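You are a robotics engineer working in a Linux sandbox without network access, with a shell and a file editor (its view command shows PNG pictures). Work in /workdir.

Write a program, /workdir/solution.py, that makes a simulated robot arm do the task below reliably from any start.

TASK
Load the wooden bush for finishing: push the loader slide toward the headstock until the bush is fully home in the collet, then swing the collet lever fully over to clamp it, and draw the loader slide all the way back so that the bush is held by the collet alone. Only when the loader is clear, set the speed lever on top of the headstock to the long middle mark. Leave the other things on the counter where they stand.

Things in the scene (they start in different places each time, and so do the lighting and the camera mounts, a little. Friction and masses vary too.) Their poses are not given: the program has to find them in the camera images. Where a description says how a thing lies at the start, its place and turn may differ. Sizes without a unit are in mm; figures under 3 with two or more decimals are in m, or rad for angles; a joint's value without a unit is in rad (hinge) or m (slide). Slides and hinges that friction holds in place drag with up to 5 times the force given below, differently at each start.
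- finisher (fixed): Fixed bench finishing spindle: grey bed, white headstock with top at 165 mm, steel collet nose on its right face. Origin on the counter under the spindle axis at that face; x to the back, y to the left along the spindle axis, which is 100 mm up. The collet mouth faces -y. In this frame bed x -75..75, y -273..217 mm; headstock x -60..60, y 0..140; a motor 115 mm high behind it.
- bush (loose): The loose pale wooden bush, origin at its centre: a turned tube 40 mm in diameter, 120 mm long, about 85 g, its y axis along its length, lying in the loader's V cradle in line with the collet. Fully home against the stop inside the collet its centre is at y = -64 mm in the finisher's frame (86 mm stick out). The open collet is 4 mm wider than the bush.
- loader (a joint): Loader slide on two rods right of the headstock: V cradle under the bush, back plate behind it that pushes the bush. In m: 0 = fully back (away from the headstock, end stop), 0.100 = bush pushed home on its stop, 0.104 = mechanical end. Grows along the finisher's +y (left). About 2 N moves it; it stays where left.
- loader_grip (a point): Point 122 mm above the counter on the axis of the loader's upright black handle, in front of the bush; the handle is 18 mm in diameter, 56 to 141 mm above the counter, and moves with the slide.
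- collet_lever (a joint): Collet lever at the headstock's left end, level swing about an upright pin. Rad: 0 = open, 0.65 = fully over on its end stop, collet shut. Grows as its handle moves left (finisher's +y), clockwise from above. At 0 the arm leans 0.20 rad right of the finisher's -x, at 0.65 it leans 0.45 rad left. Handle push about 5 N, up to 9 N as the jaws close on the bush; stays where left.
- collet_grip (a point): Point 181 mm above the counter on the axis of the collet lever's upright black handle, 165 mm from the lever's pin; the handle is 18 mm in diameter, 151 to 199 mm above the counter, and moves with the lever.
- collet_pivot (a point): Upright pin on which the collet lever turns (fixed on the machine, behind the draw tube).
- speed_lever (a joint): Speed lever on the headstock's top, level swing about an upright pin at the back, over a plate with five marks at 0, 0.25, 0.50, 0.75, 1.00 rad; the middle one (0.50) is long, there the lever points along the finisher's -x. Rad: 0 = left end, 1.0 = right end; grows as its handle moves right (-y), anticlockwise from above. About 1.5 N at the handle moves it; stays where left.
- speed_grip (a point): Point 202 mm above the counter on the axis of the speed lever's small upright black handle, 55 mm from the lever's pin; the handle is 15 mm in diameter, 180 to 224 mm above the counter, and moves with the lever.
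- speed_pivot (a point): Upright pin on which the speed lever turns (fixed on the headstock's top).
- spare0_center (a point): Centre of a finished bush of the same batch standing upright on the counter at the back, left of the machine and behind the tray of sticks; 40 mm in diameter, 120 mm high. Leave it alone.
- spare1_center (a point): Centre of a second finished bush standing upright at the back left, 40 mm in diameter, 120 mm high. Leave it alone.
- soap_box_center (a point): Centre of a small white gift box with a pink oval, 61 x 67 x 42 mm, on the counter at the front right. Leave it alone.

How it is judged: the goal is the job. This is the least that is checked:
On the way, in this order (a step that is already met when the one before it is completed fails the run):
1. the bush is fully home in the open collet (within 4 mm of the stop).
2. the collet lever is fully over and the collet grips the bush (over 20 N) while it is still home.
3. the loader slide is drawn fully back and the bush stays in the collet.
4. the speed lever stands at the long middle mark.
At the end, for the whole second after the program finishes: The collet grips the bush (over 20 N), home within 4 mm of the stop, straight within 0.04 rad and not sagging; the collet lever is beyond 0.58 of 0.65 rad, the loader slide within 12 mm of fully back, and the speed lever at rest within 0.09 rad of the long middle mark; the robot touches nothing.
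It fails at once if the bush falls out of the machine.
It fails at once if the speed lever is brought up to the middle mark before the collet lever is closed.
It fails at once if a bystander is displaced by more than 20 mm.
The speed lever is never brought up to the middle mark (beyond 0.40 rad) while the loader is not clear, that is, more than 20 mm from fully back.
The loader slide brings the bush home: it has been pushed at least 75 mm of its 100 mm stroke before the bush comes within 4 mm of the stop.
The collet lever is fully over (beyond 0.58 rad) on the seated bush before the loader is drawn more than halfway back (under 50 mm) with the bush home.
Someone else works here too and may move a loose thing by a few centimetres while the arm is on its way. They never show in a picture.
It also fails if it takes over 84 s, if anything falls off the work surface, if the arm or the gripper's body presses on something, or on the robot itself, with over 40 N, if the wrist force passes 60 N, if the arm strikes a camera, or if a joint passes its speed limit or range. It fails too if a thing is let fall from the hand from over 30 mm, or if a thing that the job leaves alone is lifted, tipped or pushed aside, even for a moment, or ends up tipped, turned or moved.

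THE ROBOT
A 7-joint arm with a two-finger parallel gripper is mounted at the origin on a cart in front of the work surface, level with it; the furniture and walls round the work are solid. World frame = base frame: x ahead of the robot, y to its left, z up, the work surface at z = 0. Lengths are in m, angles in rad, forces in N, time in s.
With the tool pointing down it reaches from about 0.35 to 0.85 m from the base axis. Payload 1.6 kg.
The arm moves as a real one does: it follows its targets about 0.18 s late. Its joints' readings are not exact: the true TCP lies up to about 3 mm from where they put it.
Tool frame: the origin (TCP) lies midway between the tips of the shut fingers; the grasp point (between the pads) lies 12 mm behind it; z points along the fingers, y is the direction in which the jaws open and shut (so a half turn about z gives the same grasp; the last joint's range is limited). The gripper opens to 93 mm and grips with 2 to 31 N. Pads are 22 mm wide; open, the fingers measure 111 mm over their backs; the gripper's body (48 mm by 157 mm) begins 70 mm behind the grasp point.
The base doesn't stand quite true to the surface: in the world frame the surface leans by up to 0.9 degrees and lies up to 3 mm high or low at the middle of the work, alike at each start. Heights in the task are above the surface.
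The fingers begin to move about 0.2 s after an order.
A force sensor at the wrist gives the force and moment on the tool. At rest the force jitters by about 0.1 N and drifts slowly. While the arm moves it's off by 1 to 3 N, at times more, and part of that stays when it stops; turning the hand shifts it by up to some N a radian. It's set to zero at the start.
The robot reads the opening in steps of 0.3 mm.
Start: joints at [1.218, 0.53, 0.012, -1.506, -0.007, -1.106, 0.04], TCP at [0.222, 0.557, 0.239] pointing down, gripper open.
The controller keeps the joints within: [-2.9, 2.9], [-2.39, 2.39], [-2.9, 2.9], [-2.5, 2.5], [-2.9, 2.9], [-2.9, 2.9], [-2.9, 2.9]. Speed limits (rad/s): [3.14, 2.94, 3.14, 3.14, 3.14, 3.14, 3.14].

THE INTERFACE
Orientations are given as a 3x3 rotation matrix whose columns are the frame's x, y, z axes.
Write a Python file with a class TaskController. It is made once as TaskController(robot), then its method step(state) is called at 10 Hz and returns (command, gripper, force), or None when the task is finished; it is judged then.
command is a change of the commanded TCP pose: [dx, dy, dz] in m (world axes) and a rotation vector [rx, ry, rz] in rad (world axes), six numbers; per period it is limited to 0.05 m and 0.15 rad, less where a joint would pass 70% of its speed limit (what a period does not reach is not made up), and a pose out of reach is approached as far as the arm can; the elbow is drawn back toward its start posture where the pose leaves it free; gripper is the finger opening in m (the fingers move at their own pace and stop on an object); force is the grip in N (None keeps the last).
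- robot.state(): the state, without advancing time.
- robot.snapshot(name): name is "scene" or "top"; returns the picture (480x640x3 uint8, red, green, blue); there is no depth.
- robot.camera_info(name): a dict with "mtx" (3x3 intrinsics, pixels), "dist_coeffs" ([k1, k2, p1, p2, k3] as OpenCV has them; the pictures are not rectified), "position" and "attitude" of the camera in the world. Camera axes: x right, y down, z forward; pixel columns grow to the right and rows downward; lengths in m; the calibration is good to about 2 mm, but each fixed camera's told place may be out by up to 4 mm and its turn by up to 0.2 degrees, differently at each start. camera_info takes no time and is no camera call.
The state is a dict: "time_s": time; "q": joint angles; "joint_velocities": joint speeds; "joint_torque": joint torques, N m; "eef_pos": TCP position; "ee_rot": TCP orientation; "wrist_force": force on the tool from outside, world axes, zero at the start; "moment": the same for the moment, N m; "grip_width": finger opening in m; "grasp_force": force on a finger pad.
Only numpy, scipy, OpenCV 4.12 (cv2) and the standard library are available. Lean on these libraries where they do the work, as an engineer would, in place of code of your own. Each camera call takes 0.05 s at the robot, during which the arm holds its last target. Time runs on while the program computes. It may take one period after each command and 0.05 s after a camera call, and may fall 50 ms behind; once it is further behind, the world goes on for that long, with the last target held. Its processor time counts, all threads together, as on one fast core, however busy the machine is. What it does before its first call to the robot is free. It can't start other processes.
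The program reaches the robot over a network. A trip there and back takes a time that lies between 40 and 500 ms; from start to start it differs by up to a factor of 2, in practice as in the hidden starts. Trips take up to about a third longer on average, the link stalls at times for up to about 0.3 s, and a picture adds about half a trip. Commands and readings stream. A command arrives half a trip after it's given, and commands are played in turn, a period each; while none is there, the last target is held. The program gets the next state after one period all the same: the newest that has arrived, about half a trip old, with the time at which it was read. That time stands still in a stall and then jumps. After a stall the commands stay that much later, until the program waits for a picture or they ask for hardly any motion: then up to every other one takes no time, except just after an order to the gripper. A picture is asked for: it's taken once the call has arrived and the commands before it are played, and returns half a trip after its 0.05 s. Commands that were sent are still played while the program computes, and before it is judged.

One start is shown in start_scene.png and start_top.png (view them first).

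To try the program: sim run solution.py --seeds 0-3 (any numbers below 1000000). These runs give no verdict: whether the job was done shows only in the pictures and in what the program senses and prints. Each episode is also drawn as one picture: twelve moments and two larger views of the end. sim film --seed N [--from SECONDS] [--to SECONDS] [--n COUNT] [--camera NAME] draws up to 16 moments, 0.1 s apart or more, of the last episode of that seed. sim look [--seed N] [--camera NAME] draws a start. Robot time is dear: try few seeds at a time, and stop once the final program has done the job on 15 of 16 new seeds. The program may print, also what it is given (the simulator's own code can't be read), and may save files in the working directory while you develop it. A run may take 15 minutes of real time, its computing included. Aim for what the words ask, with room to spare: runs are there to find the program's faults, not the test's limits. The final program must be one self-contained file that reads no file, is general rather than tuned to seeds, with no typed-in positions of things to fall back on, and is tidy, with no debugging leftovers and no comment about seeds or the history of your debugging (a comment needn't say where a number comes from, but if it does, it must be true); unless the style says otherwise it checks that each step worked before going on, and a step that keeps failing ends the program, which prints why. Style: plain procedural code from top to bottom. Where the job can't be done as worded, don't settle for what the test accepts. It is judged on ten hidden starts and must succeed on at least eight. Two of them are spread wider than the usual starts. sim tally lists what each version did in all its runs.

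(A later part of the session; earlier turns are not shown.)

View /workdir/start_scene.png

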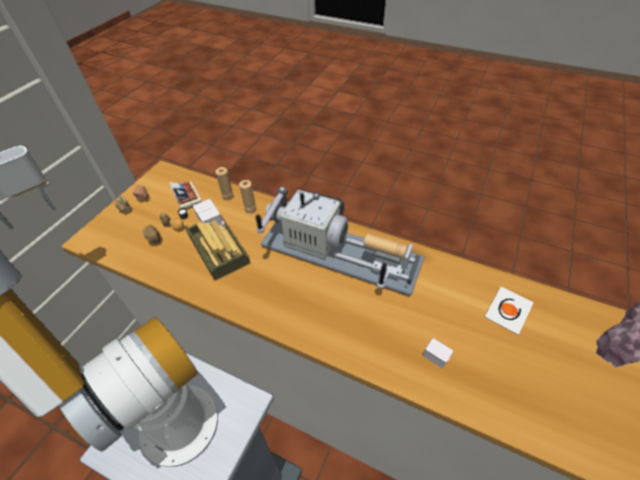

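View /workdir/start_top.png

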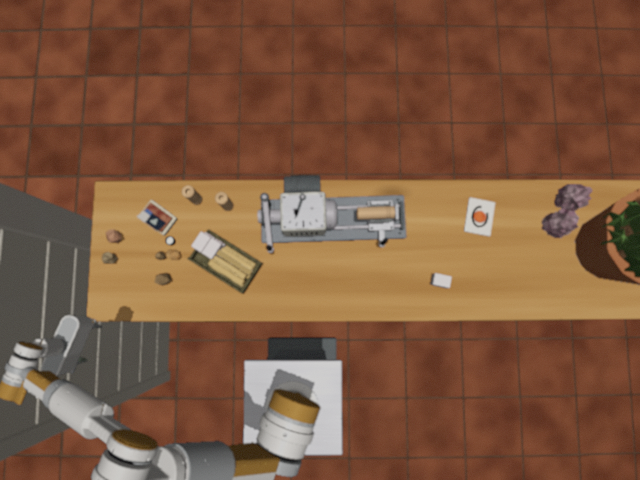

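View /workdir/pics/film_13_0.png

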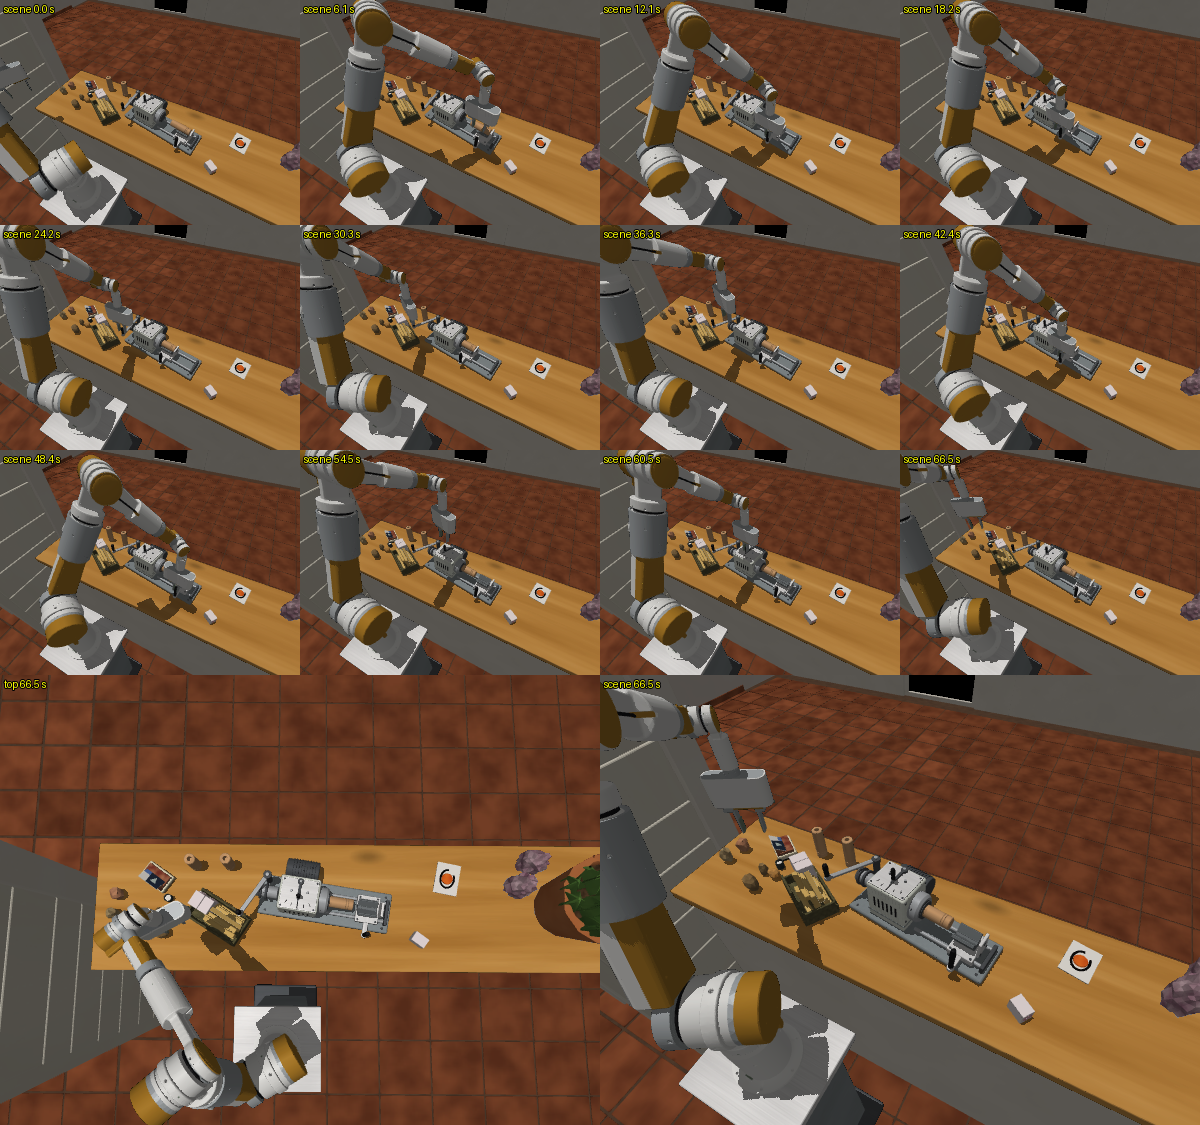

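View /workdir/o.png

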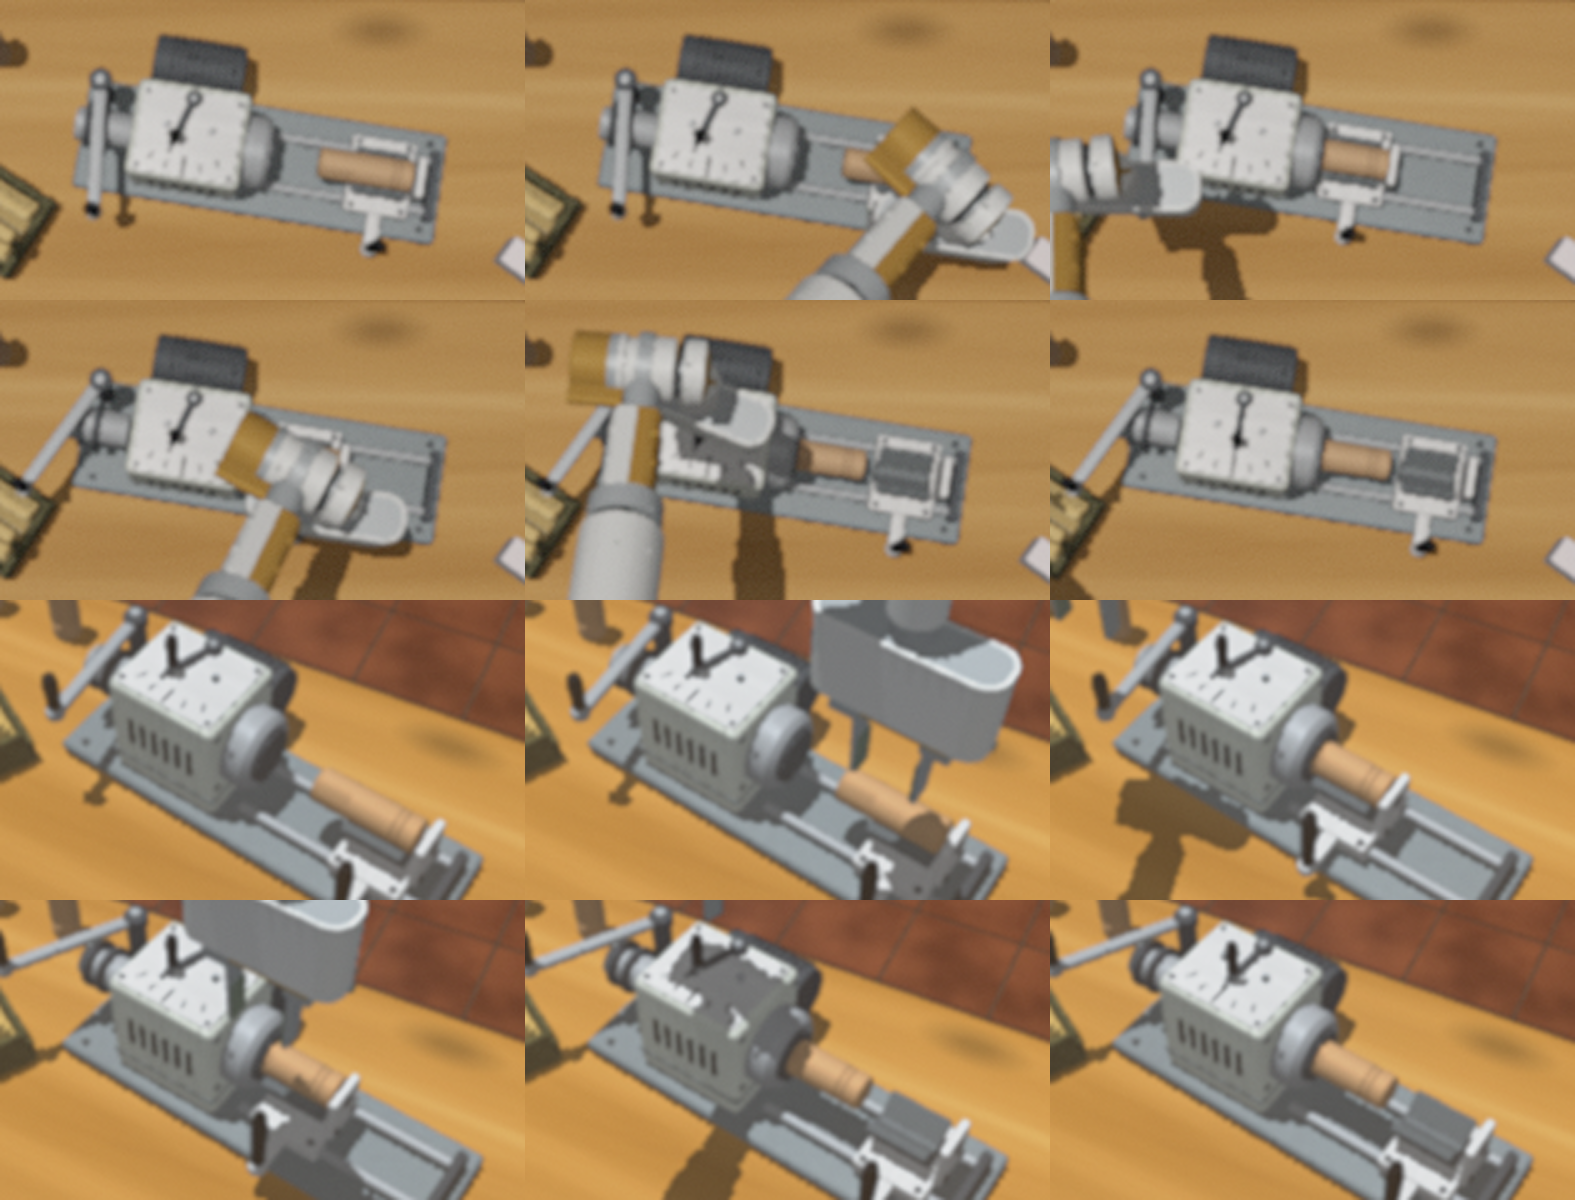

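```bash
cd /workdir; cat > solution.py <<'E'
"""Load the bush into the finisher, clamp it, draw the loader back and set the speed.

The finisher is located in both cameras. Each handle is then gripped from above, with
the jaws closing along its travel, and moved. End stops are felt with the arm; the bush
and the speed lever are checked in pictures.

Points are in the finisher's frame unless they are called "world". The functions that
move the arm are generators which yield one command per period.
"""
from types import SimpleNamespace

import cv2
import numpy as np
from scipy.ndimage import map_coordinates
from scipy.optimize import least_squares
from scipy.spatial.transform import Rotation

# The finisher's shape.
BED_HALF_WIDTH, BED_RIGHT, BED_LEFT, BED_TOP = 0.075, -0.273, 0.217, 0.012
HEAD_HALF_WIDTH, HEAD_LENGTH, HEAD_TOP, HEAD_CHAMFER = 0.060, 0.140, 0.165, 0.006
BUSH_TOP, BUSH_END_HOME = 0.120, -0.124

# Its handles. "anchor" is the handle's place at 0 (slide) or the pin (levers); a lever
# points along -x at "straight" and grows anticlockwise if "sense" is 1. "scale" is handle
# travel per unit of the joint, "black" the heights of the part looked for in pictures.
LOADER = SimpleNamespace(
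    name="loader", slide=True, anchor=(-0.095, -0.185), scale=1.0, end=0.100,
    height=0.122, diameter=0.018, black=(0.064, 0.137), max_push=22.0)
COLLET = SimpleNamespace(
    name="collet lever", slide=False, anchor=(0.052, 0.190), scale=0.165, end=0.65,
    straight=0.20, sense=-1,
    height=0.181, diameter=0.018, black=(0.158, 0.195), max_push=46.0)
SPEED = SimpleNamespace(
    name="speed lever", slide=False, anchor=(0.043, 0.070), scale=0.055, end=1.0,
    straight=0.50, sense=1,
    height=0.202, diameter=0.015, black=(0.186, 0.220), max_push=18.0)
MIDDLE_MARK = 0.50

# Motion.
PERIOD = 0.1
TIP_BEYOND_GRASP = 0.012
CRUISE_HEIGHT = 0.260
LOOKOUT = (-0.110, 0.420, 0.280)    # here the arm hides nothing of the finisher
OPENING, GRIP_FORCE = 0.060, 31.0
TRAVEL_SPEED, DESCENT_SPEED, TURN_SPEED = 0.28, 0.12, 0.8
PUSH_SPEED, CREEP_SPEED = 0.030, 0.006
GIVE = 1e-4                         # m/s of yield per N across a handle's travel
BUMP_FORCE = 20.0

# Checks.
STOP_TOLERANCE = 0.008              # between a felt stop and where it is expected
BUSH_TOLERANCE = 0.004
SPEED_TOLERANCE = 0.05
ATTEMPTS = 3
LAST_ATTEMPT_TIME = 70.0


class JobFailed(Exception):
    """A step cannot be completed; the message says why."""


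# ---------------------------------------------------------------- handles

def handle_turn(joint, value):
    """Anticlockwise angle from -x of the arm that carries the handle."""
    return 0.0 if joint.slide else joint.sense * (value - joint.straight)


def handle_point(joint, value):
    """The grip point at a joint value."""
    turn = handle_turn(joint, value)
    offset = (0.0, value) if joint.slide else -joint.scale * np.array([np.cos(turn), np.sin(turn)])
    return np.append(np.add(joint.anchor, offset), joint.height)


def handle_direction(joint, value):
    """Unit vector along which the handle moves as the joint value grows."""
    step = handle_point(joint, value + 1e-4) - handle_point(joint, value)
    return step / np.linalg.norm(step)


def joint_value(joint, point):
    """The joint value that brings the handle nearest to a point."""
    x, y = point[:2] - joint.anchor
    return y if joint.slide else joint.straight + joint.sense * np.arctan2(-y, -x)


# ---------------------------------------------------------------- pictures

def take_pictures(robot):
    return {name: robot.snapshot(name) for name in ("top", "scene")}


def project(camera, points):
    """Pixels of an array of points, given in the same frame as the camera's pose."""
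    local = (points.reshape(-1, 3) - camera["position"]) @ camera["attitude"]
    pixels, _ = cv2.projectPoints(local, np.zeros(3), np.zeros(3),
                                  camera["mtx"], camera["dist_coeffs"])
    return pixels.reshape(points.shape[:-1] + (2,))


def sample(channel, pixels, order=1):
    return map_coordinates(channel.astype(np.float32), [pixels[..., 1], pixels[..., 0]],
                           order=order, mode="nearest")


def saturation(picture):
    return cv2.cvtColor(picture, cv2.COLOR_RGB2HSV)[..., 1]


def rough_pose(picture, camera):
    """World x, y and yaw of the finisher: match its grey footprint in the top picture."""
    cell, half_rows, half_columns = 0.005, 40, 66
    xs, ys = np.arange(0.20, 1.05, cell), np.arange(-0.80, 0.80, cell)
    ground = np.stack(np.broadcast_arrays(xs[:, None], ys, 0.03), axis=-1)
    greyness = -np.clip(sample(saturation(picture), project(camera, ground)), 40, 110)
    u, v = np.mgrid[-half_rows:half_rows + 1, -half_columns:half_columns + 1] * cell
    matches = []
    for yaw in np.arange(-0.75, 0.76, 0.03):
        x, y = u * np.cos(yaw) + v * np.sin(yaw), v * np.cos(yaw) - u * np.sin(yaw)
        bed = (abs(x) < BED_HALF_WIDTH) & (y > BED_RIGHT) & (y < BED_LEFT)
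        motor = (x > 0) & (x < 0.125) & (y > 0.015) & (y < 0.125)
        scores = cv2.matchTemplate(greyness, np.float32(bed | motor), cv2.TM_CCOEFF_NORMED)
        _, score, _, (column, row) = cv2.minMaxLoc(scores)
        matches.append((score, xs[row + half_rows], ys[column + half_columns], yaw))
    score, x, y, yaw = max(matches)
    if score < 0.6:
        raise JobFailed("the finisher is not to be seen in the top picture")
    return x, y, yaw


def outline(camera_name):
    """Points, outward normals and an "on the bed" flag for the edges a camera sees well."""
    bed, head, shoulder = BED_HALF_WIDTH, HEAD_HALF_WIDTH, HEAD_TOP - HEAD_CHAMFER
    bed_side = BED_TOP / 3
    if camera_name == "top":
        back, left, far_z = head, HEAD_LENGTH, shoulder
        bed_back_until, bed_end_z = -0.060, BED_TOP
    else:
        back, left, far_z = head - HEAD_CHAMFER, HEAD_LENGTH - HEAD_CHAMFER, HEAD_TOP
        bed_back_until, bed_end_z = -0.250, 0.0
    edges = [
        ((-bed, -0.260, bed_side), (-bed, -0.210, bed_side), (-1, 0, 0), True),
        ((-bed, -0.150, bed_side), (-bed, 0.140, bed_side), (-1, 0, 0), True),
        ((bed, -0.266, BED_TOP), (bed, bed_back_until, BED_TOP), (1, 0, 0), True),
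        ((-0.065, BED_RIGHT, bed_end_z), (0.065, BED_RIGHT, bed_end_z), (0, -1, 0), True),
        ((-head, 0.012, shoulder), (-head, 0.128, shoulder), (-1, 0, 0), False),
        ((back, 0.012, far_z), (back, 0.050, far_z), (1, 0, 0), False),
        ((back, 0.100, far_z), (back, 0.128, far_z), (1, 0, 0), False),
        ((-0.050, 0.0, shoulder), (0.050, 0.0, shoulder), (0, -1, 0), False),
        ((-0.050, left, far_z), (0.050, left, far_z), (0, 1, 0), False),
    ]
    rows = [(point, normal, on_bed) for start, end, normal, on_bed in edges
            for point in np.linspace(start, end, int(np.linalg.norm(np.subtract(end, start)) / 0.008) + 1)]
    return [np.array(column) for column in zip(*rows)]


def find_edges(picture, camera, camera_name, reach):
    """Search up to `reach` pixels across the outline; return points, pixels and normals."""
    points, outward, on_bed = outline(camera_name)
    pixels = project(camera, points)
    along = project(camera, points + 0.001 * np.cross(outward, (0, 0, 1))) - pixels
    normals = along[:, ::-1] * (1, -1) / np.linalg.norm(along, axis=1, keepdims=True)
    outside = project(camera, points + 0.001 * outward) - pixels
    normals *= np.sign(np.sum(normals * outside, axis=1, keepdims=True))

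    offsets = np.arange(-reach, reach + 0.01, 0.1)
    lines = pixels[:, None] + offsets[:, None] * normals[:, None]
    gap = 0.8 * normals[:, None]
    red, blue = np.float32(picture[..., 0]), np.float32(picture[..., 2])
    # The bed is bluer than the wood, even in shadow; the headstock's top is bright.
    colour_step, bright_step = [sample(channel, lines - gap) - sample(channel, lines + gap)
                                for channel in (blue - red, blue)]
    steps = np.where(on_bed[:, None], colour_step, bright_step)
    best = steps.argmax(axis=1)
    found = (steps.max(axis=1) > 12) & (best > 0) & (best < len(offsets) - 1)
    if found.mean() < 0.4:
        raise JobFailed(f"the finisher's outline is not clear in the {camera_name} picture")
    return points[found], lines[found, best[found]], normals[found]


def locate_finisher(pictures, world_cameras):
    """Fit the finisher's pose, and a small error of each camera, to the edges seen.

    The cameras returned are posed in the finisher's frame.
    """
    def unpack(unknowns):
        origin, rotation = unknowns[:3], Rotation.from_euler("xyz", unknowns[3:6]).as_matrix()
        cameras = {}
        for (name, camera), error in zip(world_cameras.items(), unknowns[6:].reshape(-1, 6)):
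            turn = Rotation.from_rotvec(error[3:]).as_matrix()
            cameras[name] = dict(camera, attitude=rotation.T @ turn @ camera["attitude"],
                                 position=rotation.T @ (camera["position"] + error[:3] - origin))
        return origin, rotation, cameras

    def residuals(unknowns, edges):
        cameras = unpack(unknowns)[2]
        misses = [np.sum((project(cameras[name], points) - pixels) * normals, axis=1)
                  for name, (points, pixels, normals) in edges.items()]
        return 2 * np.concatenate(misses + [unknowns / spread])

    spread = np.array([np.inf, np.inf, 0.002, 0.005, 0.005, np.inf] + [0.002] * 12)
    unknowns = np.zeros(len(spread))
    unknowns[[0, 1, 5]] = rough_pose(pictures["top"], world_cameras["top"])
    for reach in (6.0, 4.0, 2.5, 2.0):
        edges = {name: find_edges(pictures[name], camera, name, reach)
                 for name, camera in unpack(unknowns)[2].items()}
        unknowns = least_squares(residuals, unknowns, args=(edges,), loss="soft_l1",
                                 x_scale=0.01, ftol=1e-4).x
    origin, rotation, cameras = unpack(unknowns)
    return SimpleNamespace(origin=origin, rotation=rotation, yaw=unknowns[5],
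                           cameras=cameras, stop_errors=[])


def see_joint(finisher, pictures, joint):
    """The joint value at which both cameras show a thin dark bar on the handle's axis."""
    values = np.linspace(-0.08, 1.08, 233) * joint.end
    axes = np.array([handle_point(joint, value) for value in values])[:, None].repeat(10, axis=1)
    axes[..., 2] = np.linspace(*joint.black, 10)
    darkness = 0.0
    for name, camera in finisher.cameras.items():
        brightness = np.log(np.float32(pictures[name].max(axis=2)) + 20)
        ridge = cv2.GaussianBlur(brightness, (0, 0), 4.0) - cv2.GaussianBlur(brightness, (0, 0), 1.2)
        darkness += sample(ridge, project(camera, axes), order=3).mean(axis=1)
    if darkness.max() < 0.25:
        raise JobFailed(f"the handle of the {joint.name} is not to be seen")
    return values[darkness.argmax()]


def see_bush_gap(finisher, pictures):
    """How far the bush's outer end is from where it lies when home (inf: no bush)."""
    ys = np.arange(-0.060, -0.250, -0.0005)
    strip = np.stack(np.broadcast_arrays(np.linspace(-0.008, 0.008, 5), ys[:, None], BUSH_TOP), axis=-1)
    picture = np.float32(pictures["top"])
    pixels = project(finisher.cameras["top"], strip)
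    woodiness = sample(picture[..., 0] - picture[..., 2], pixels).mean(axis=1)
    if np.ptp(woodiness) < 20:
        return np.inf
    wood = woodiness > (woodiness.max() + woodiness.min()) / 2
    return BUSH_END_HOME - ys[wood].min()


# ---------------------------------------------------------------- arm

def to_world(finisher, point):
    return finisher.origin + finisher.rotation @ (point + felt_shift(finisher))


def to_finisher(finisher, world_point):
    return finisher.rotation.T @ (world_point - finisher.origin) - felt_shift(finisher)


def felt_shift(finisher):
    """Offset of the arm's readings from the pictures, as the stops felt so far show it."""
    return np.mean(finisher.stop_errors, axis=0) if finisher.stop_errors else np.zeros(3)


def grip_pose(finisher, joint, value):
    """World TCP position and yaw that hold a handle at a joint value."""
    tip = handle_point(joint, value) - (0, 0, TIP_BEYOND_GRASP)
    return to_world(finisher, tip), finisher.yaw + handle_turn(joint, value)


def felt_value(arm, finisher, joint):
    """The value of the joint whose handle is in the jaws."""
    return joint_value(joint, to_finisher(finisher, arm.state["eef_pos"]))


def command(arm, position, yaw):
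    """One period's command that takes the target to a world position and yaw."""
    change = np.concatenate([position - arm.position, [0.0, 0.0, yaw - arm.yaw]])
    arm.position, arm.yaw = np.array(position), yaw
    return change, arm.opening, GRIP_FORCE


def wait_until(arm, condition, timeout):
    """Hold the target until condition(state) is met; return whether it was."""
    deadline = arm.state["time_s"] + timeout
    while not condition(arm.state):
        if arm.state["time_s"] > deadline:
            return False
        yield command(arm, arm.position, arm.yaw)
    return True


def move(arm, position, yaw, speed, guarded=True):
    """Move smoothly in a straight line. A guarded move backs out if it bumps into something."""
    start, start_yaw, start_force = arm.position, arm.yaw, arm.state["wrist_force"]
    duration = max(np.linalg.norm(position - start) / speed, abs(yaw - start_yaw) / TURN_SPEED, 0.4)
    for phase in np.linspace(0, 1, int(np.ceil(duration / PERIOD)) + 1)[1:]:
        if guarded and np.linalg.norm(arm.state["wrist_force"] - start_force) > BUMP_FORCE:
            yield from move(arm, start, start_yaw, speed, guarded=False)
            raise JobFailed("the hand bumped into something")
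        share = phase * phase * (3 - 2 * phase)
        yield command(arm, start + share * (position - start), start_yaw + share * (yaw - start_yaw))


def go_above(arm, finisher, joint, value):
    """Bring the open jaws over a handle and make sure that they got there."""
    position, yaw = grip_pose(finisher, joint, value)
    position[2] = CRUISE_HEIGHT
    for _ in range(ATTEMPTS):
        yield from move(arm, position, yaw, TRAVEL_SPEED)
        if (yield from wait_until(arm, lambda s: np.linalg.norm(s["eef_pos"] - position) < 0.003, 2.0)):
            return
        arm.position = np.array(arm.state["eef_pos"])
    raise JobFailed(f"the {joint.name} is out of reach")


def look(robot, arm, finisher):
    """Move out of the cameras' way and take pictures."""
    yield from move(arm, to_world(finisher, LOOKOUT), finisher.yaw, TRAVEL_SPEED)
    return take_pictures(robot)


def holds(state, joint):
    return state["grasp_force"] > GRIP_FORCE / 2 and abs(state["grip_width"] - joint.diameter) < 0.004


def take_handle(arm, finisher, joint, value):
    """Lower the jaws round a handle and shut them; return whether they hold it."""
    yield from go_above(arm, finisher, joint, value)
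    yield from move(arm, *grip_pose(finisher, joint, value), DESCENT_SPEED)
    yield from wait_until(arm, lambda s: abs(s["eef_pos"][2] - arm.position[2]) < 0.002, 1.5)
    arm.free_force = np.array(arm.state["wrist_force"])
    arm.opening = 0.0
    return (yield from wait_until(arm, lambda s: holds(s, joint), 2.0))


def leave_handle(arm):
    """Take the load off the handle, open the jaws and rise clear."""
    yield from move(arm, arm.state["eef_pos"], arm.yaw, PUSH_SPEED, guarded=False)
    arm.opening = OPENING
    if not (yield from wait_until(arm, lambda s: s["grip_width"] > OPENING / 2, 2.0)):
        raise JobFailed("the jaws do not open")
    yield from move(arm, np.append(arm.position[:2], CRUISE_HEIGHT), arm.yaw, 2 * DESCENT_SPEED)


def push_to_stop(arm, finisher, joint, start, stop):
    """Push the held handle until it goes no further; return whether that was at `stop`."""
    sign = 1 if stop > 0 else -1
    value, give = start, np.zeros(3)
    last_time = moved_time = arm.state["time_s"]
    moved_distance, moved_push = np.inf, 0.0
    while True:
        time, felt = arm.state["time_s"], felt_value(arm, finisher, joint)
        distance = sign * (stop - felt) * joint.scale
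        lead_distance = sign * (stop - value) * joint.scale
        direction = sign * finisher.rotation @ handle_direction(joint, felt)
        force = arm.state["wrist_force"] - arm.free_force
        push = -force @ direction

        # At a stop the push keeps rising while the handle stands still.
        if distance < moved_distance - 0.0004:
            moved_time, moved_distance, moved_push = time, distance, push
        stalled = time - moved_time > 0.35 and push > max(moved_push, 0.0) + 4.0
        if not holds(arm.state, joint) or distance < -STOP_TOLERANCE or lead_distance < -0.035:
            return False
        if (stalled and distance < STOP_TOLERANCE) or push > joint.max_push:
            break

        if time > last_time:    # no advance on a stale reading
            speed = PUSH_SPEED if lead_distance > 0.006 else CREEP_SPEED
            value += sign * speed * PERIOD / joint.scale
            give = np.clip(give + GIVE * PERIOD * (force + push * direction), -0.006, 0.006)
        last_time = time
        position, yaw = grip_pose(finisher, joint, value)
        yield command(arm, position + give, yaw)

    print(f"{joint.name}: stopped at {felt:.3f} under {push:.0f} N")
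    if distance > STOP_TOLERANCE:
        return False
    overrun = -sign * distance * handle_direction(joint, stop)
    finisher.stop_errors.append(felt_shift(finisher) + (0.0, overrun[1], 0.0))
    return True


def swing_to(arm, finisher, joint, start, goal):
    """Swing the held handle to a value, then make up for the arm's sag under the drag."""
    steps = int(abs(goal - start) * joint.scale / (PUSH_SPEED / 2 * PERIOD)) + 2
    for value in np.append(np.linspace(start, goal, steps), [goal] * 5):
        yield command(arm, *grip_pose(finisher, joint, value))
    for _ in range(25):
        error = goal - felt_value(arm, finisher, joint)
        force = np.linalg.norm(arm.state["wrist_force"] - arm.free_force)
        if abs(error) * joint.scale < 0.0005 or force > joint.max_push:
            return
        value += 0.15 * error
        yield command(arm, *grip_pose(finisher, joint, value))


# ---------------------------------------------------------------- the job

def attempts(arm, complaint):
    """Count off the tries at a step; running out of tries or of time ends the job."""
    for attempt in range(ATTEMPTS):
        if attempt and arm.state["time_s"] > LAST_ATTEMPT_TIME:
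            break
        yield attempt
    raise JobFailed(complaint)


def work_to_stop(robot, arm, finisher, joint, start, stop):
    """Take a handle, push it onto its stop and let go; look for it anew if that fails."""
    for attempt in attempts(arm, f"the {joint.name} does not reach its stop at {stop}"):
        if attempt:
            start = see_joint(finisher, (yield from look(robot, arm, finisher)), joint)
        done = ((yield from take_handle(arm, finisher, joint, start))
                and (yield from push_to_stop(arm, finisher, joint, start, stop)))
        yield from leave_handle(arm)
        if done:
            return


def check_clamped_and_clear(finisher, pictures):
    gap = see_bush_gap(finisher, pictures)
    collet, loader = see_joint(finisher, pictures, COLLET), see_joint(finisher, pictures, LOADER)
    print(f"seen: bush {gap * 1000:.1f} mm from home, collet lever {collet:.3f}, loader {loader:.4f}")
    if abs(gap) > BUSH_TOLERANCE:
        raise JobFailed("the bush has not stayed home in the collet")
    if collet < 0.58:
        raise JobFailed("the collet lever has not stayed over")
    if loader > 0.012:
        raise JobFailed("the loader has not stayed back")


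def do_job(robot, arm):
    pictures = take_pictures(robot)
    finisher = locate_finisher(pictures, {name: robot.camera_info(name) for name in pictures})
    loader, collet = see_joint(finisher, pictures, LOADER), see_joint(finisher, pictures, COLLET)
    print(f"finisher at {finisher.origin.round(3)}, yaw {finisher.yaw:.3f}; "
          f"loader {loader:.4f}, collet lever {collet:.3f}")
    yield from move(arm, to_world(finisher, LOOKOUT), finisher.yaw, TRAVEL_SPEED)

    # 1. Push the bush home. With the hand over the collet lever, the bush is in view.
    for _ in attempts(arm, "the bush does not go home in the collet"):
        yield from work_to_stop(robot, arm, finisher, LOADER, loader, LOADER.end)
        yield from go_above(arm, finisher, COLLET, collet)
        pictures = take_pictures(robot)
        gap, loader = see_bush_gap(finisher, pictures), see_joint(finisher, pictures, LOADER)
        print(f"seen: bush {gap * 1000:.1f} mm from home, loader {loader:.4f}")
        if abs(gap) <= BUSH_TOLERANCE:
            break

    # 2. Clamp it.
    yield from work_to_stop(robot, arm, finisher, COLLET, collet, COLLET.end)

    # 3. Draw the loader back.
    yield from work_to_stop(robot, arm, finisher, LOADER, loader, 0.0)
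    pictures = yield from look(robot, arm, finisher)
    check_clamped_and_clear(finisher, pictures)

    # 4. Set the speed. A further try aims off by the miss that was seen.
    speed, aim = see_joint(finisher, pictures, SPEED), MIDDLE_MARK
    for _ in attempts(arm, "the speed lever does not come to the middle mark"):
        held = yield from take_handle(arm, finisher, SPEED, speed)
        if held:
            yield from swing_to(arm, finisher, SPEED, speed, aim)
        yield from leave_handle(arm)
        pictures = yield from look(robot, arm, finisher)
        speed = see_joint(finisher, pictures, SPEED)
        print(f"seen: speed lever {speed:.3f}")
        if abs(speed - MIDDLE_MARK) <= SPEED_TOLERANCE:
            break
        if held:
            aim += np.clip(MIDDLE_MARK - speed, -0.1, 0.1)

    check_clamped_and_clear(finisher, pictures)
    print("Done.")


class TaskController:
    def __init__(self, robot):
        state = robot.state()
        yaw = np.arctan2(state["ee_rot"][1][0], state["ee_rot"][0][0])
        self.arm = SimpleNamespace(state=state, position=np.array(state["eef_pos"]), yaw=yaw,
                                   opening=OPENING, free_force=np.zeros(3))
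        self.job = do_job(robot, self.arm)

    def step(self, state):
        self.arm.state = state
        try:
            return next(self.job, None)
        except JobFailed as reason:
            print(f"Stopped: {reason}.")
            return None
E
cat > t5.py <<'E'
import solution as S,numpy as np,pickle,glob,time,cv2
np.set_printoptions(precision=3,suppress=True,linewidth=200)
def prof(f,pics,j):
    values=np.linspace(-.08,1.08,233)*j.end
    axes=np.array([S.handle_point(j,v) for v in values])[:,None].repeat(10,1);axes[...,2]=np.linspace(*j.black,10)
    D=[]
    for n,c in f.cameras.items():
        b=np.log(np.float32(pics[n].max(2))+20);r=cv2.GaussianBlur(b,(0,0),4.)-cv2.GaussianBlur(b,(0,0),1.2)
        D.append(S.sample(r,S.project(c,axes),3).mean(1))
    d=sum(D);v=values[d.argmax()];far=abs(values-v)*j.scale>.015
    return '%s %.3f (%.3f %.3f) pk %.2f 2nd %.2f |'%(j.name[0],v,values[D[0].argmax()],values[D[1].argmax()],d.max(),d[far].max())
if __name__=='__main__':
  for fn in sorted(glob.glob('data/g_*')):
    d=pickle.load(open(fn,'rb'));pics={n:d[n][0] for n in('top','scene')};t=time.time()
    f=S.locate_finisher(pics,{n:d[n+'_info'] for n in pics})
    print(f.origin,'%.3f %.2fs'%(f.yaw,time.time()-t),*[prof(f,pics,j) for j in(S.LOADER,S.COLLET,S.SPEED)],'%.4f'%S.see_bush_gap(f,pics))
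  log,P,pose,c=pickle.load(open(sorted(glob.glob('data/r_*'))[0],'rb'));f.cameras=c
  for pics in P: print(*[prof(f,pics,j) for j in(S.LOADER,S.COLLET,S.SPEED)],'%.4f'%S.see_bush_gap(f,pics))
E
python3 t5.py
```

```text
[ 0.644 -0.062  0.   ] 0.097 0.14s l 0.001 (0.001 0.000) pk 1.25 2nd 0.00 | c 0.078 (0.085 0.072) pk 1.41 2nd 0.16 | s 0.040 (0.040 0.045) pk 1.24 2nd 0.07 | 0.0965
[ 0.532 -0.146  0.001] -0.160 0.13s l -0.001 (-0.002 -0.000) pk 1.12 2nd -0.04 | c 0.068 (0.062 0.075) pk 1.23 2nd 0.29 | s 0.265 (0.275 0.235) pk 1.18 2nd 0.04 | 0.0945
[ 0.588 -0.137 -0.   ] -0.003 0.13s l 0.001 (0.002 0.000) pk 1.27 2nd -0.04 | c 0.101 (0.098 0.101) pk 1.27 2nd 0.05 | s 0.055 (0.055 0.055) pk 1.18 2nd 0.06 | 0.0960
[ 0.597 -0.145 -0.   ] -0.138 0.15s l -0.001 (-0.002 -0.001) pk 1.32 2nd -0.04 | c 0.026 (0.026 0.029) pk 1.44 2nd 0.12 | s 0.205 (0.210 0.195) pk 1.30 2nd 0.06 | 0.0955
[ 0.568 -0.168 -0.001] -0.140 0.15s l 0.000 (0.001 -0.000) pk 1.14 2nd -0.04 | c 0.120 (0.117 0.124) pk 1.26 2nd -0.00 | s 0.150 (0.155 0.145) pk 1.15 2nd 0.03 | 0.0960
[ 0.633 -0.159 -0.001] -0.085 0.14s l -0.000 (-0.000 -0.001) pk 1.37 2nd 0.08 | c 0.003 (0.007 0.000) pk 1.37 2nd 0.01 | s 0.240 (0.235 0.245) pk 1.17 2nd 0.06 | 0.0965
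[ 0.606 -0.17   0.   ] -0.059 0.14s l -0.000 (0.000 -0.000) pk 0.80 2nd -0.04 | c 0.101 (0.101 0.101) pk 1.00 2nd -0.00 | s 0.055 (0.065 0.045) pk 0.90 2nd 0.04 | 0.0955
[ 0.623 -0.135 -0.   ] -0.099 0.14s l 0.000 (0.000 -0.000) pk 1.10 2nd 0.05 | c 0.111 (0.114 0.107) pk 1.21 2nd 0.21 | s 0.135 (0.130 0.145) pk 1.14 2nd 0.09 | 0.0945
[ 0.63  -0.124  0.   ] 0.046 0.14s l -0.000 (-0.000 -0.000) pk 1.25 2nd 0.08 | c 0.003 (0.000 0.003) pk 1.27 2nd 0.15 | s 0.115 (0.135 0.090) pk 1.07 2nd 0.06 | 0.0945
[ 0.581 -0.152 -0.   ] 0.050 0.13s l -0.000 (-0.001 0.000) pk 1.06 2nd -0.06 | c 0.010 (0.010 0.007) pk 1.10 2nd 0.07 | s 0.135 (0.140 0.135) pk 1.10 2nd 0.01 | 0.1255
[ 0.587 -0.177 -0.   ] -0.122 0.13s l -0.000 (-0.000 -0.000) pk 0.85 2nd 0.12 | c 0.065 (0.068 0.062) pk 0.88 2nd 0.07 | s 0.215 (0.215 0.220) pk 0.90 2nd 0.04 | 0.0970
[ 0.52  -0.213 -0.   ] -0.154 0.14s l -0.000 (-0.002 0.000) pk 1.07 2nd 0.10 | c 0.140 (0.133 0.153) pk 1.10 2nd 0.11 | s 0.165 (0.200 0.090) pk 0.90 2nd 0.13 | 0.1255
l -0.001 (-0.002 -0.000) pk 1.10 2nd -0.04 | c 0.068 (0.062 0.075) pk 1.24 2nd 0.29 | s 0.265 (0.280 0.230) pk 1.17 2nd 0.05 | 0.0945
l 0.000 (0.050 -0.000) pk 0.38 2nd 0.02 | c 0.068 (0.065 0.075) pk 1.23 2nd 0.29 | s 0.265 (0.280 0.230) pk 1.18 2nd 0.05 | 0.0540
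l 0.098 (0.097 0.099) pk 1.09 2nd -0.02 | c 0.065 (0.449 0.075) pk 0.50 2nd 0.18 | s 0.265 (0.280 0.230) pk 1.18 2nd 0.05 | -0.0010
l 0.097 (0.094 0.099) pk 0.49 2nd 0.22 | c 0.631 (0.631 0.624) pk 1.19 2nd 0.57 | s 0.265 (0.280 0.230) pk 1.17 2nd -0.01 | 0.1255
l -0.001 (-0.002 -0.000) pk 1.11 2nd -0.04 | c 0.631 (0.634 0.621) pk 1.18 2nd 0.57 | s 0.245 (0.265 0.230) pk 0.57 2nd 0.08 | 0.0015
l -0.001 (-0.002 -0.000) pk 1.12 2nd -0.04 | c 0.631 (0.631 0.624) pk 1.19 2nd 0.56 | s 0.525 (0.540 0.495) pk 1.10 2nd 0.04 | 0.0015
```

```bash
cd /workdir; cat > t6.py <<'E'
import solution as S,numpy as np,pickle,glob,cv2
fs=sorted(glob.glob('data/g_*'));rows=[]
for k in (11,1,8):
    d=pickle.load(open(fs[k],'rb'));pics={n:d[n][0] for n in('top','scene')}
    f=S.locate_finisher(pics,{n:d[n+'_info'] for n in pics});T=[]
    print(f.rotation[2])
    for n,c in f.cameras.items():
        o=S.project(c,np.array([0,-.02,.08])).astype(int)-[90,55];Z=5
        im=cv2.resize(pics[n][o[1]:o[1]+110,o[0]:o[0]+180,::-1],None,fx=Z,fy=Z,interpolation=cv2.INTER_CUBIC)
        def dot(P,col):
            for p in P: cv2.circle(im,tuple(np.round((p-o+.5)*Z-.5).astype(int)),1,col,-1)
        dot(S.project(c,S.outline(n)[0]),(0,255,0));dot(S.find_edges(pics[n],c,n,2)[1],(0,0,255))
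        dot(S.project(c,np.array([[x,.07,.165] for x in(-.03,-.04,-.05)])),(255,0,0))
        v=S.see_joint(f,pics,S.SPEED);dot(S.project(c,np.array([[*S.handle_point(S.SPEED,v)[:2],z] for z in(.18,.202,.224)])),(0,255,255))
        T.append(im)
    rows.append(np.hstack(T))
cv2.imwrite('o.png',np.vstack(rows))
E
python3 t6.py
```

View /workdir/o.png

```text
[-2.68501289e-03  4.00044992e-04  9.99996315e-01]
[1.29606755e-02 9.29044409e-04 9.99915575e-01]
[ 1.32341857e-02 -1.85897915e-04  9.99912407e-01]
```

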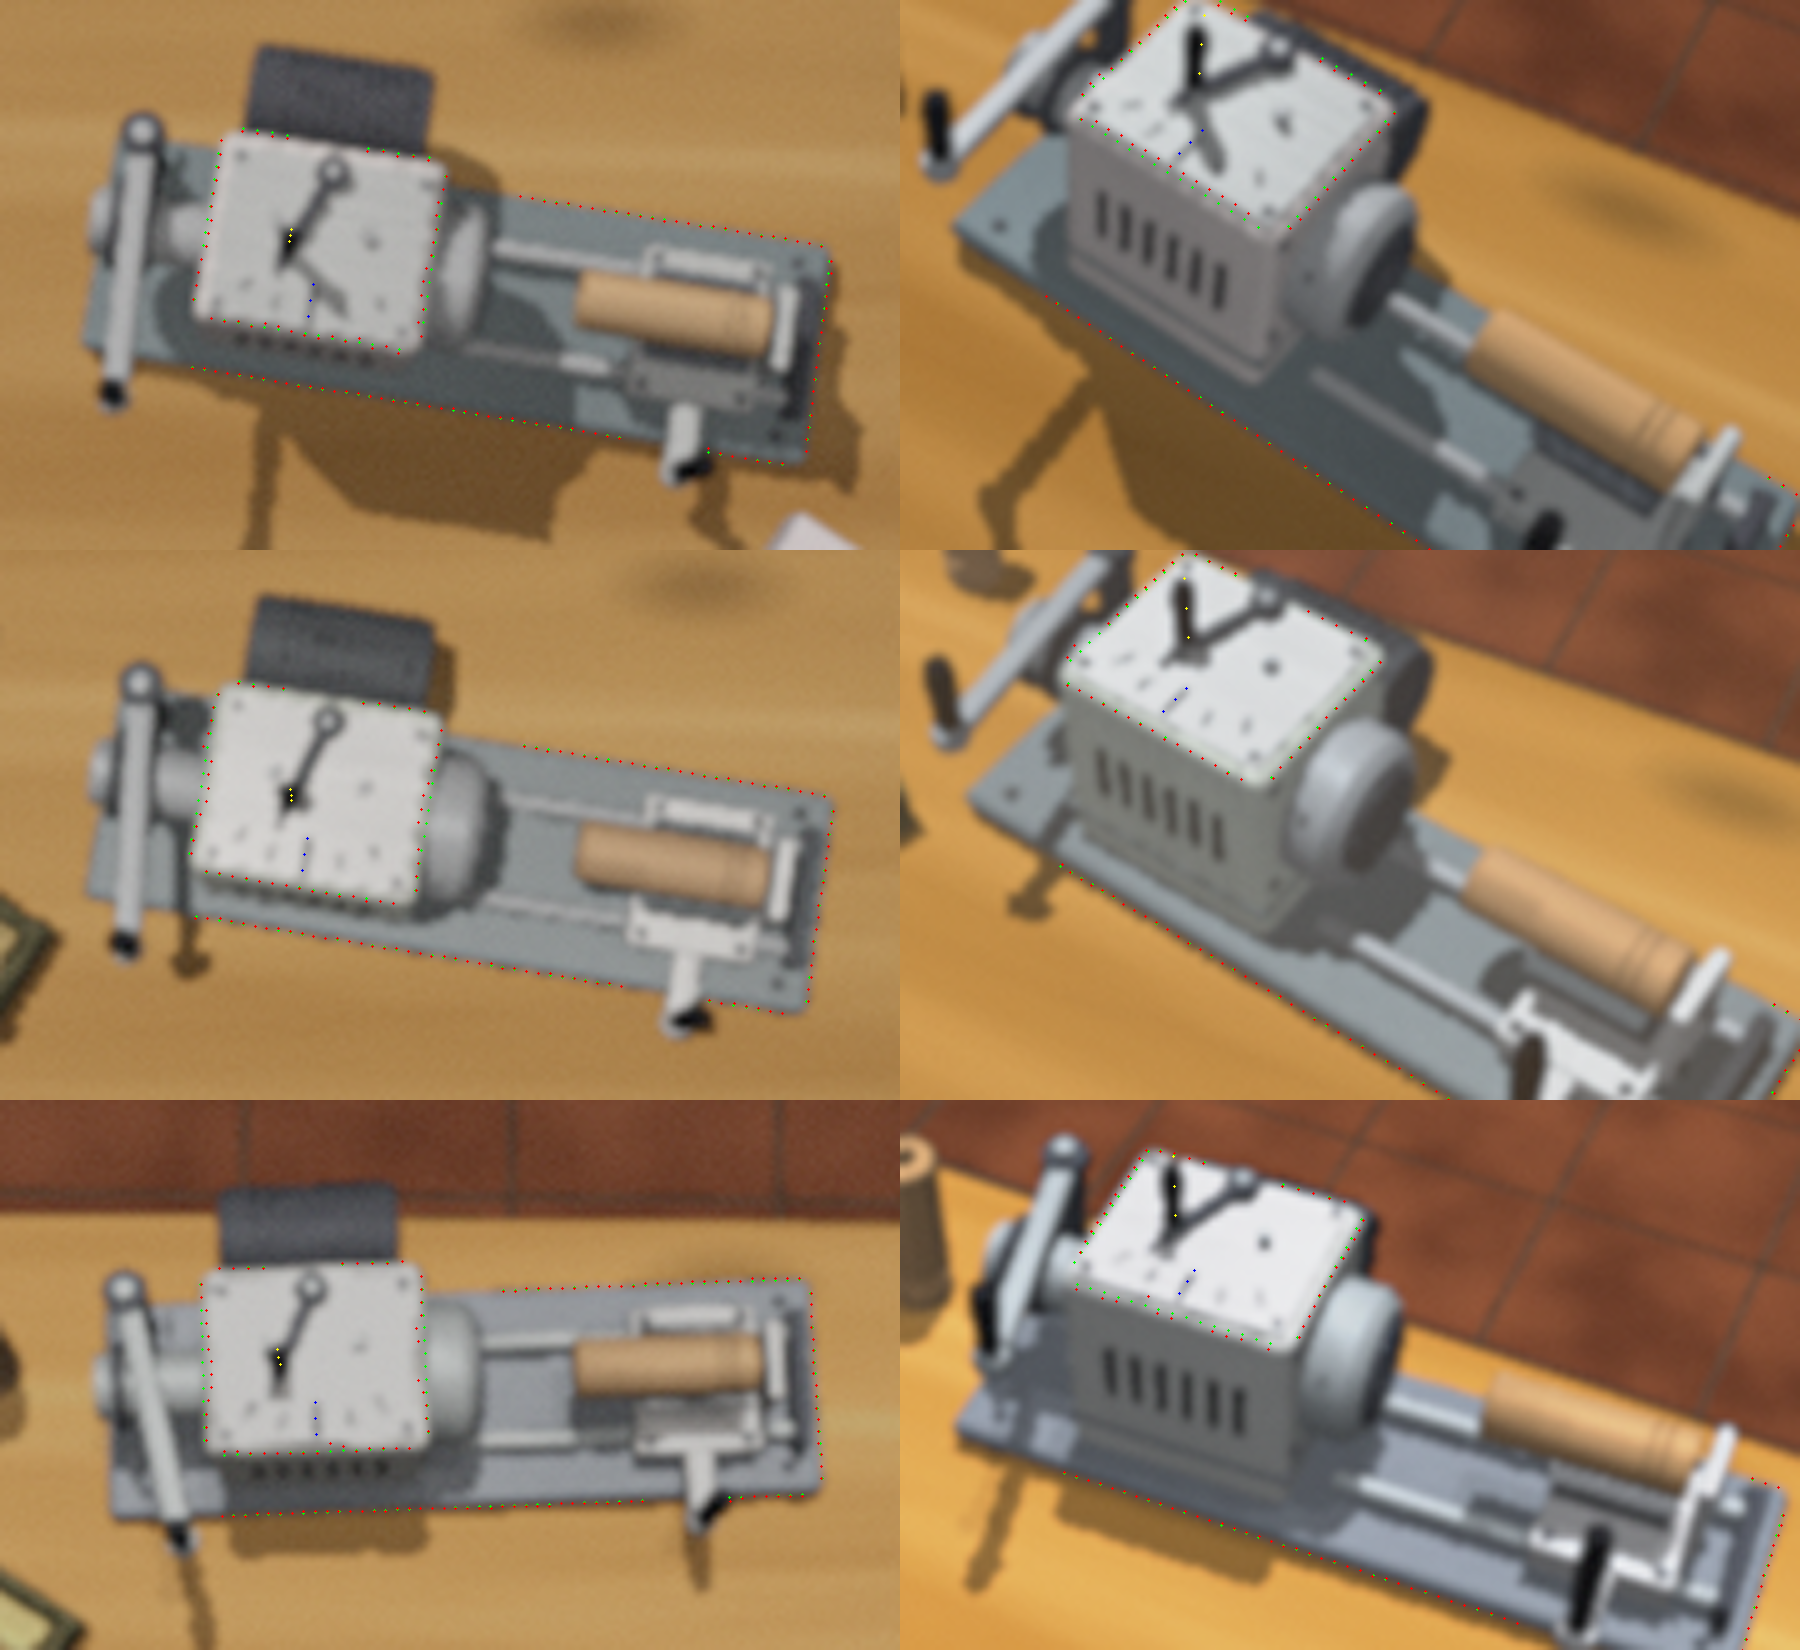

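```bash
cd /workdir; cat > t7.py <<'E'
import solution as S,numpy as np,pickle,glob,cv2
np.set_printoptions(precision=1,suppress=True,linewidth=200)
ds=[pickle.load(open(f,'rb')) for f in sorted(glob.glob('data/g_*'))]
o0=S.outline
def spot(f,pics,n,P,r=.006):
    b=np.log(np.float32(pics[n].max(2))+20);rd=cv2.GaussianBlur(b,(0,0),2.)-cv2.GaussianBlur(b,(0,0),.7)
    o=np.arange(-r,r,.0003);g=np.stack(np.broadcast_arrays(o[:,None],o,0.),-1)
    s=S.sample(rd,S.project(f.cameras[n],g[:,:,None]+P),3).mean(2)
    return g[np.unravel_index(s.argmax(),s.shape)][:2]*1e3
screws=np.array([[x,y,.166] for x in(-.045,.045) for y in(.013,.127)])
for name,drop in dict(all={},sc={'scene':[(-1,0),(0,-1)]},sc_topfront={'scene':[(-1,0),(0,-1)],'top':[(-1,0)]},sc_topx={'scene':[(-1,0),(0,-1)],'top':[(-1,0),(1,0)]}).items():
    def o(n):
        P,N,B=o0(n);k=np.array([b or tuple(m[:2]) not in drop.get(n,[]) for m,b in zip(N,B)]);return P[k],N[k],B[k]
    S.outline=o;R=[]
    for d in ds:
        pics={n:d[n][0] for n in('top','scene')};f=S.locate_finisher(pics,{n:d[n+'_info'] for n in pics})
        R.append(np.r_[spot(f,pics,'top',screws),spot(f,pics,'scene',screws),f.rotation[2,:2]*1e3,f.origin*1e3])
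    R=np.array(R);print(name,R.mean(0),R.std(0)[:6],'\n',R[-1])
E
python3 t7.py
```

```text
all [  -1.9   -0.5   -4.2   -2.6   15.9    0.9  592.4 -149.    -0.1] [0.9 0.6 1.6 2.1 6.3 1.7] 
 [  -4.5   -1.2   -6.    -1.8   -2.7    0.4  520.  -212.8   -0. ]
sc [  -2.1   -0.6   -3.8   -2.6   12.5   -0.6  591.7 -148.7    0.1] [0.5 0.7 3.2 3.1 3.8 1.4] 
 [  -3.6   -1.5   -6.    -3.     3.    -3.3  519.7 -212.5   -0.3]
sc_topfront [  -2.7   -0.6   -4.    -2.6    8.8   -1.   591.7 -148.7    0. ] [0.3 0.6 3.2 3.1 2.6 1.4] 
 [  -3.    -1.5   -5.4   -3.     6.8   -2.7  519.6 -212.5   -0.2]
sc_topx [  -4.    -0.8   -4.5   -2.3    1.6   -1.   591.8 -148.7    0.1] [0.5 0.5 3.2 2.9 0.9 1.3] 
 [  -3.9   -1.5   -6.    -3.     1.9   -2.9  519.7 -212.6   -0.2]
```

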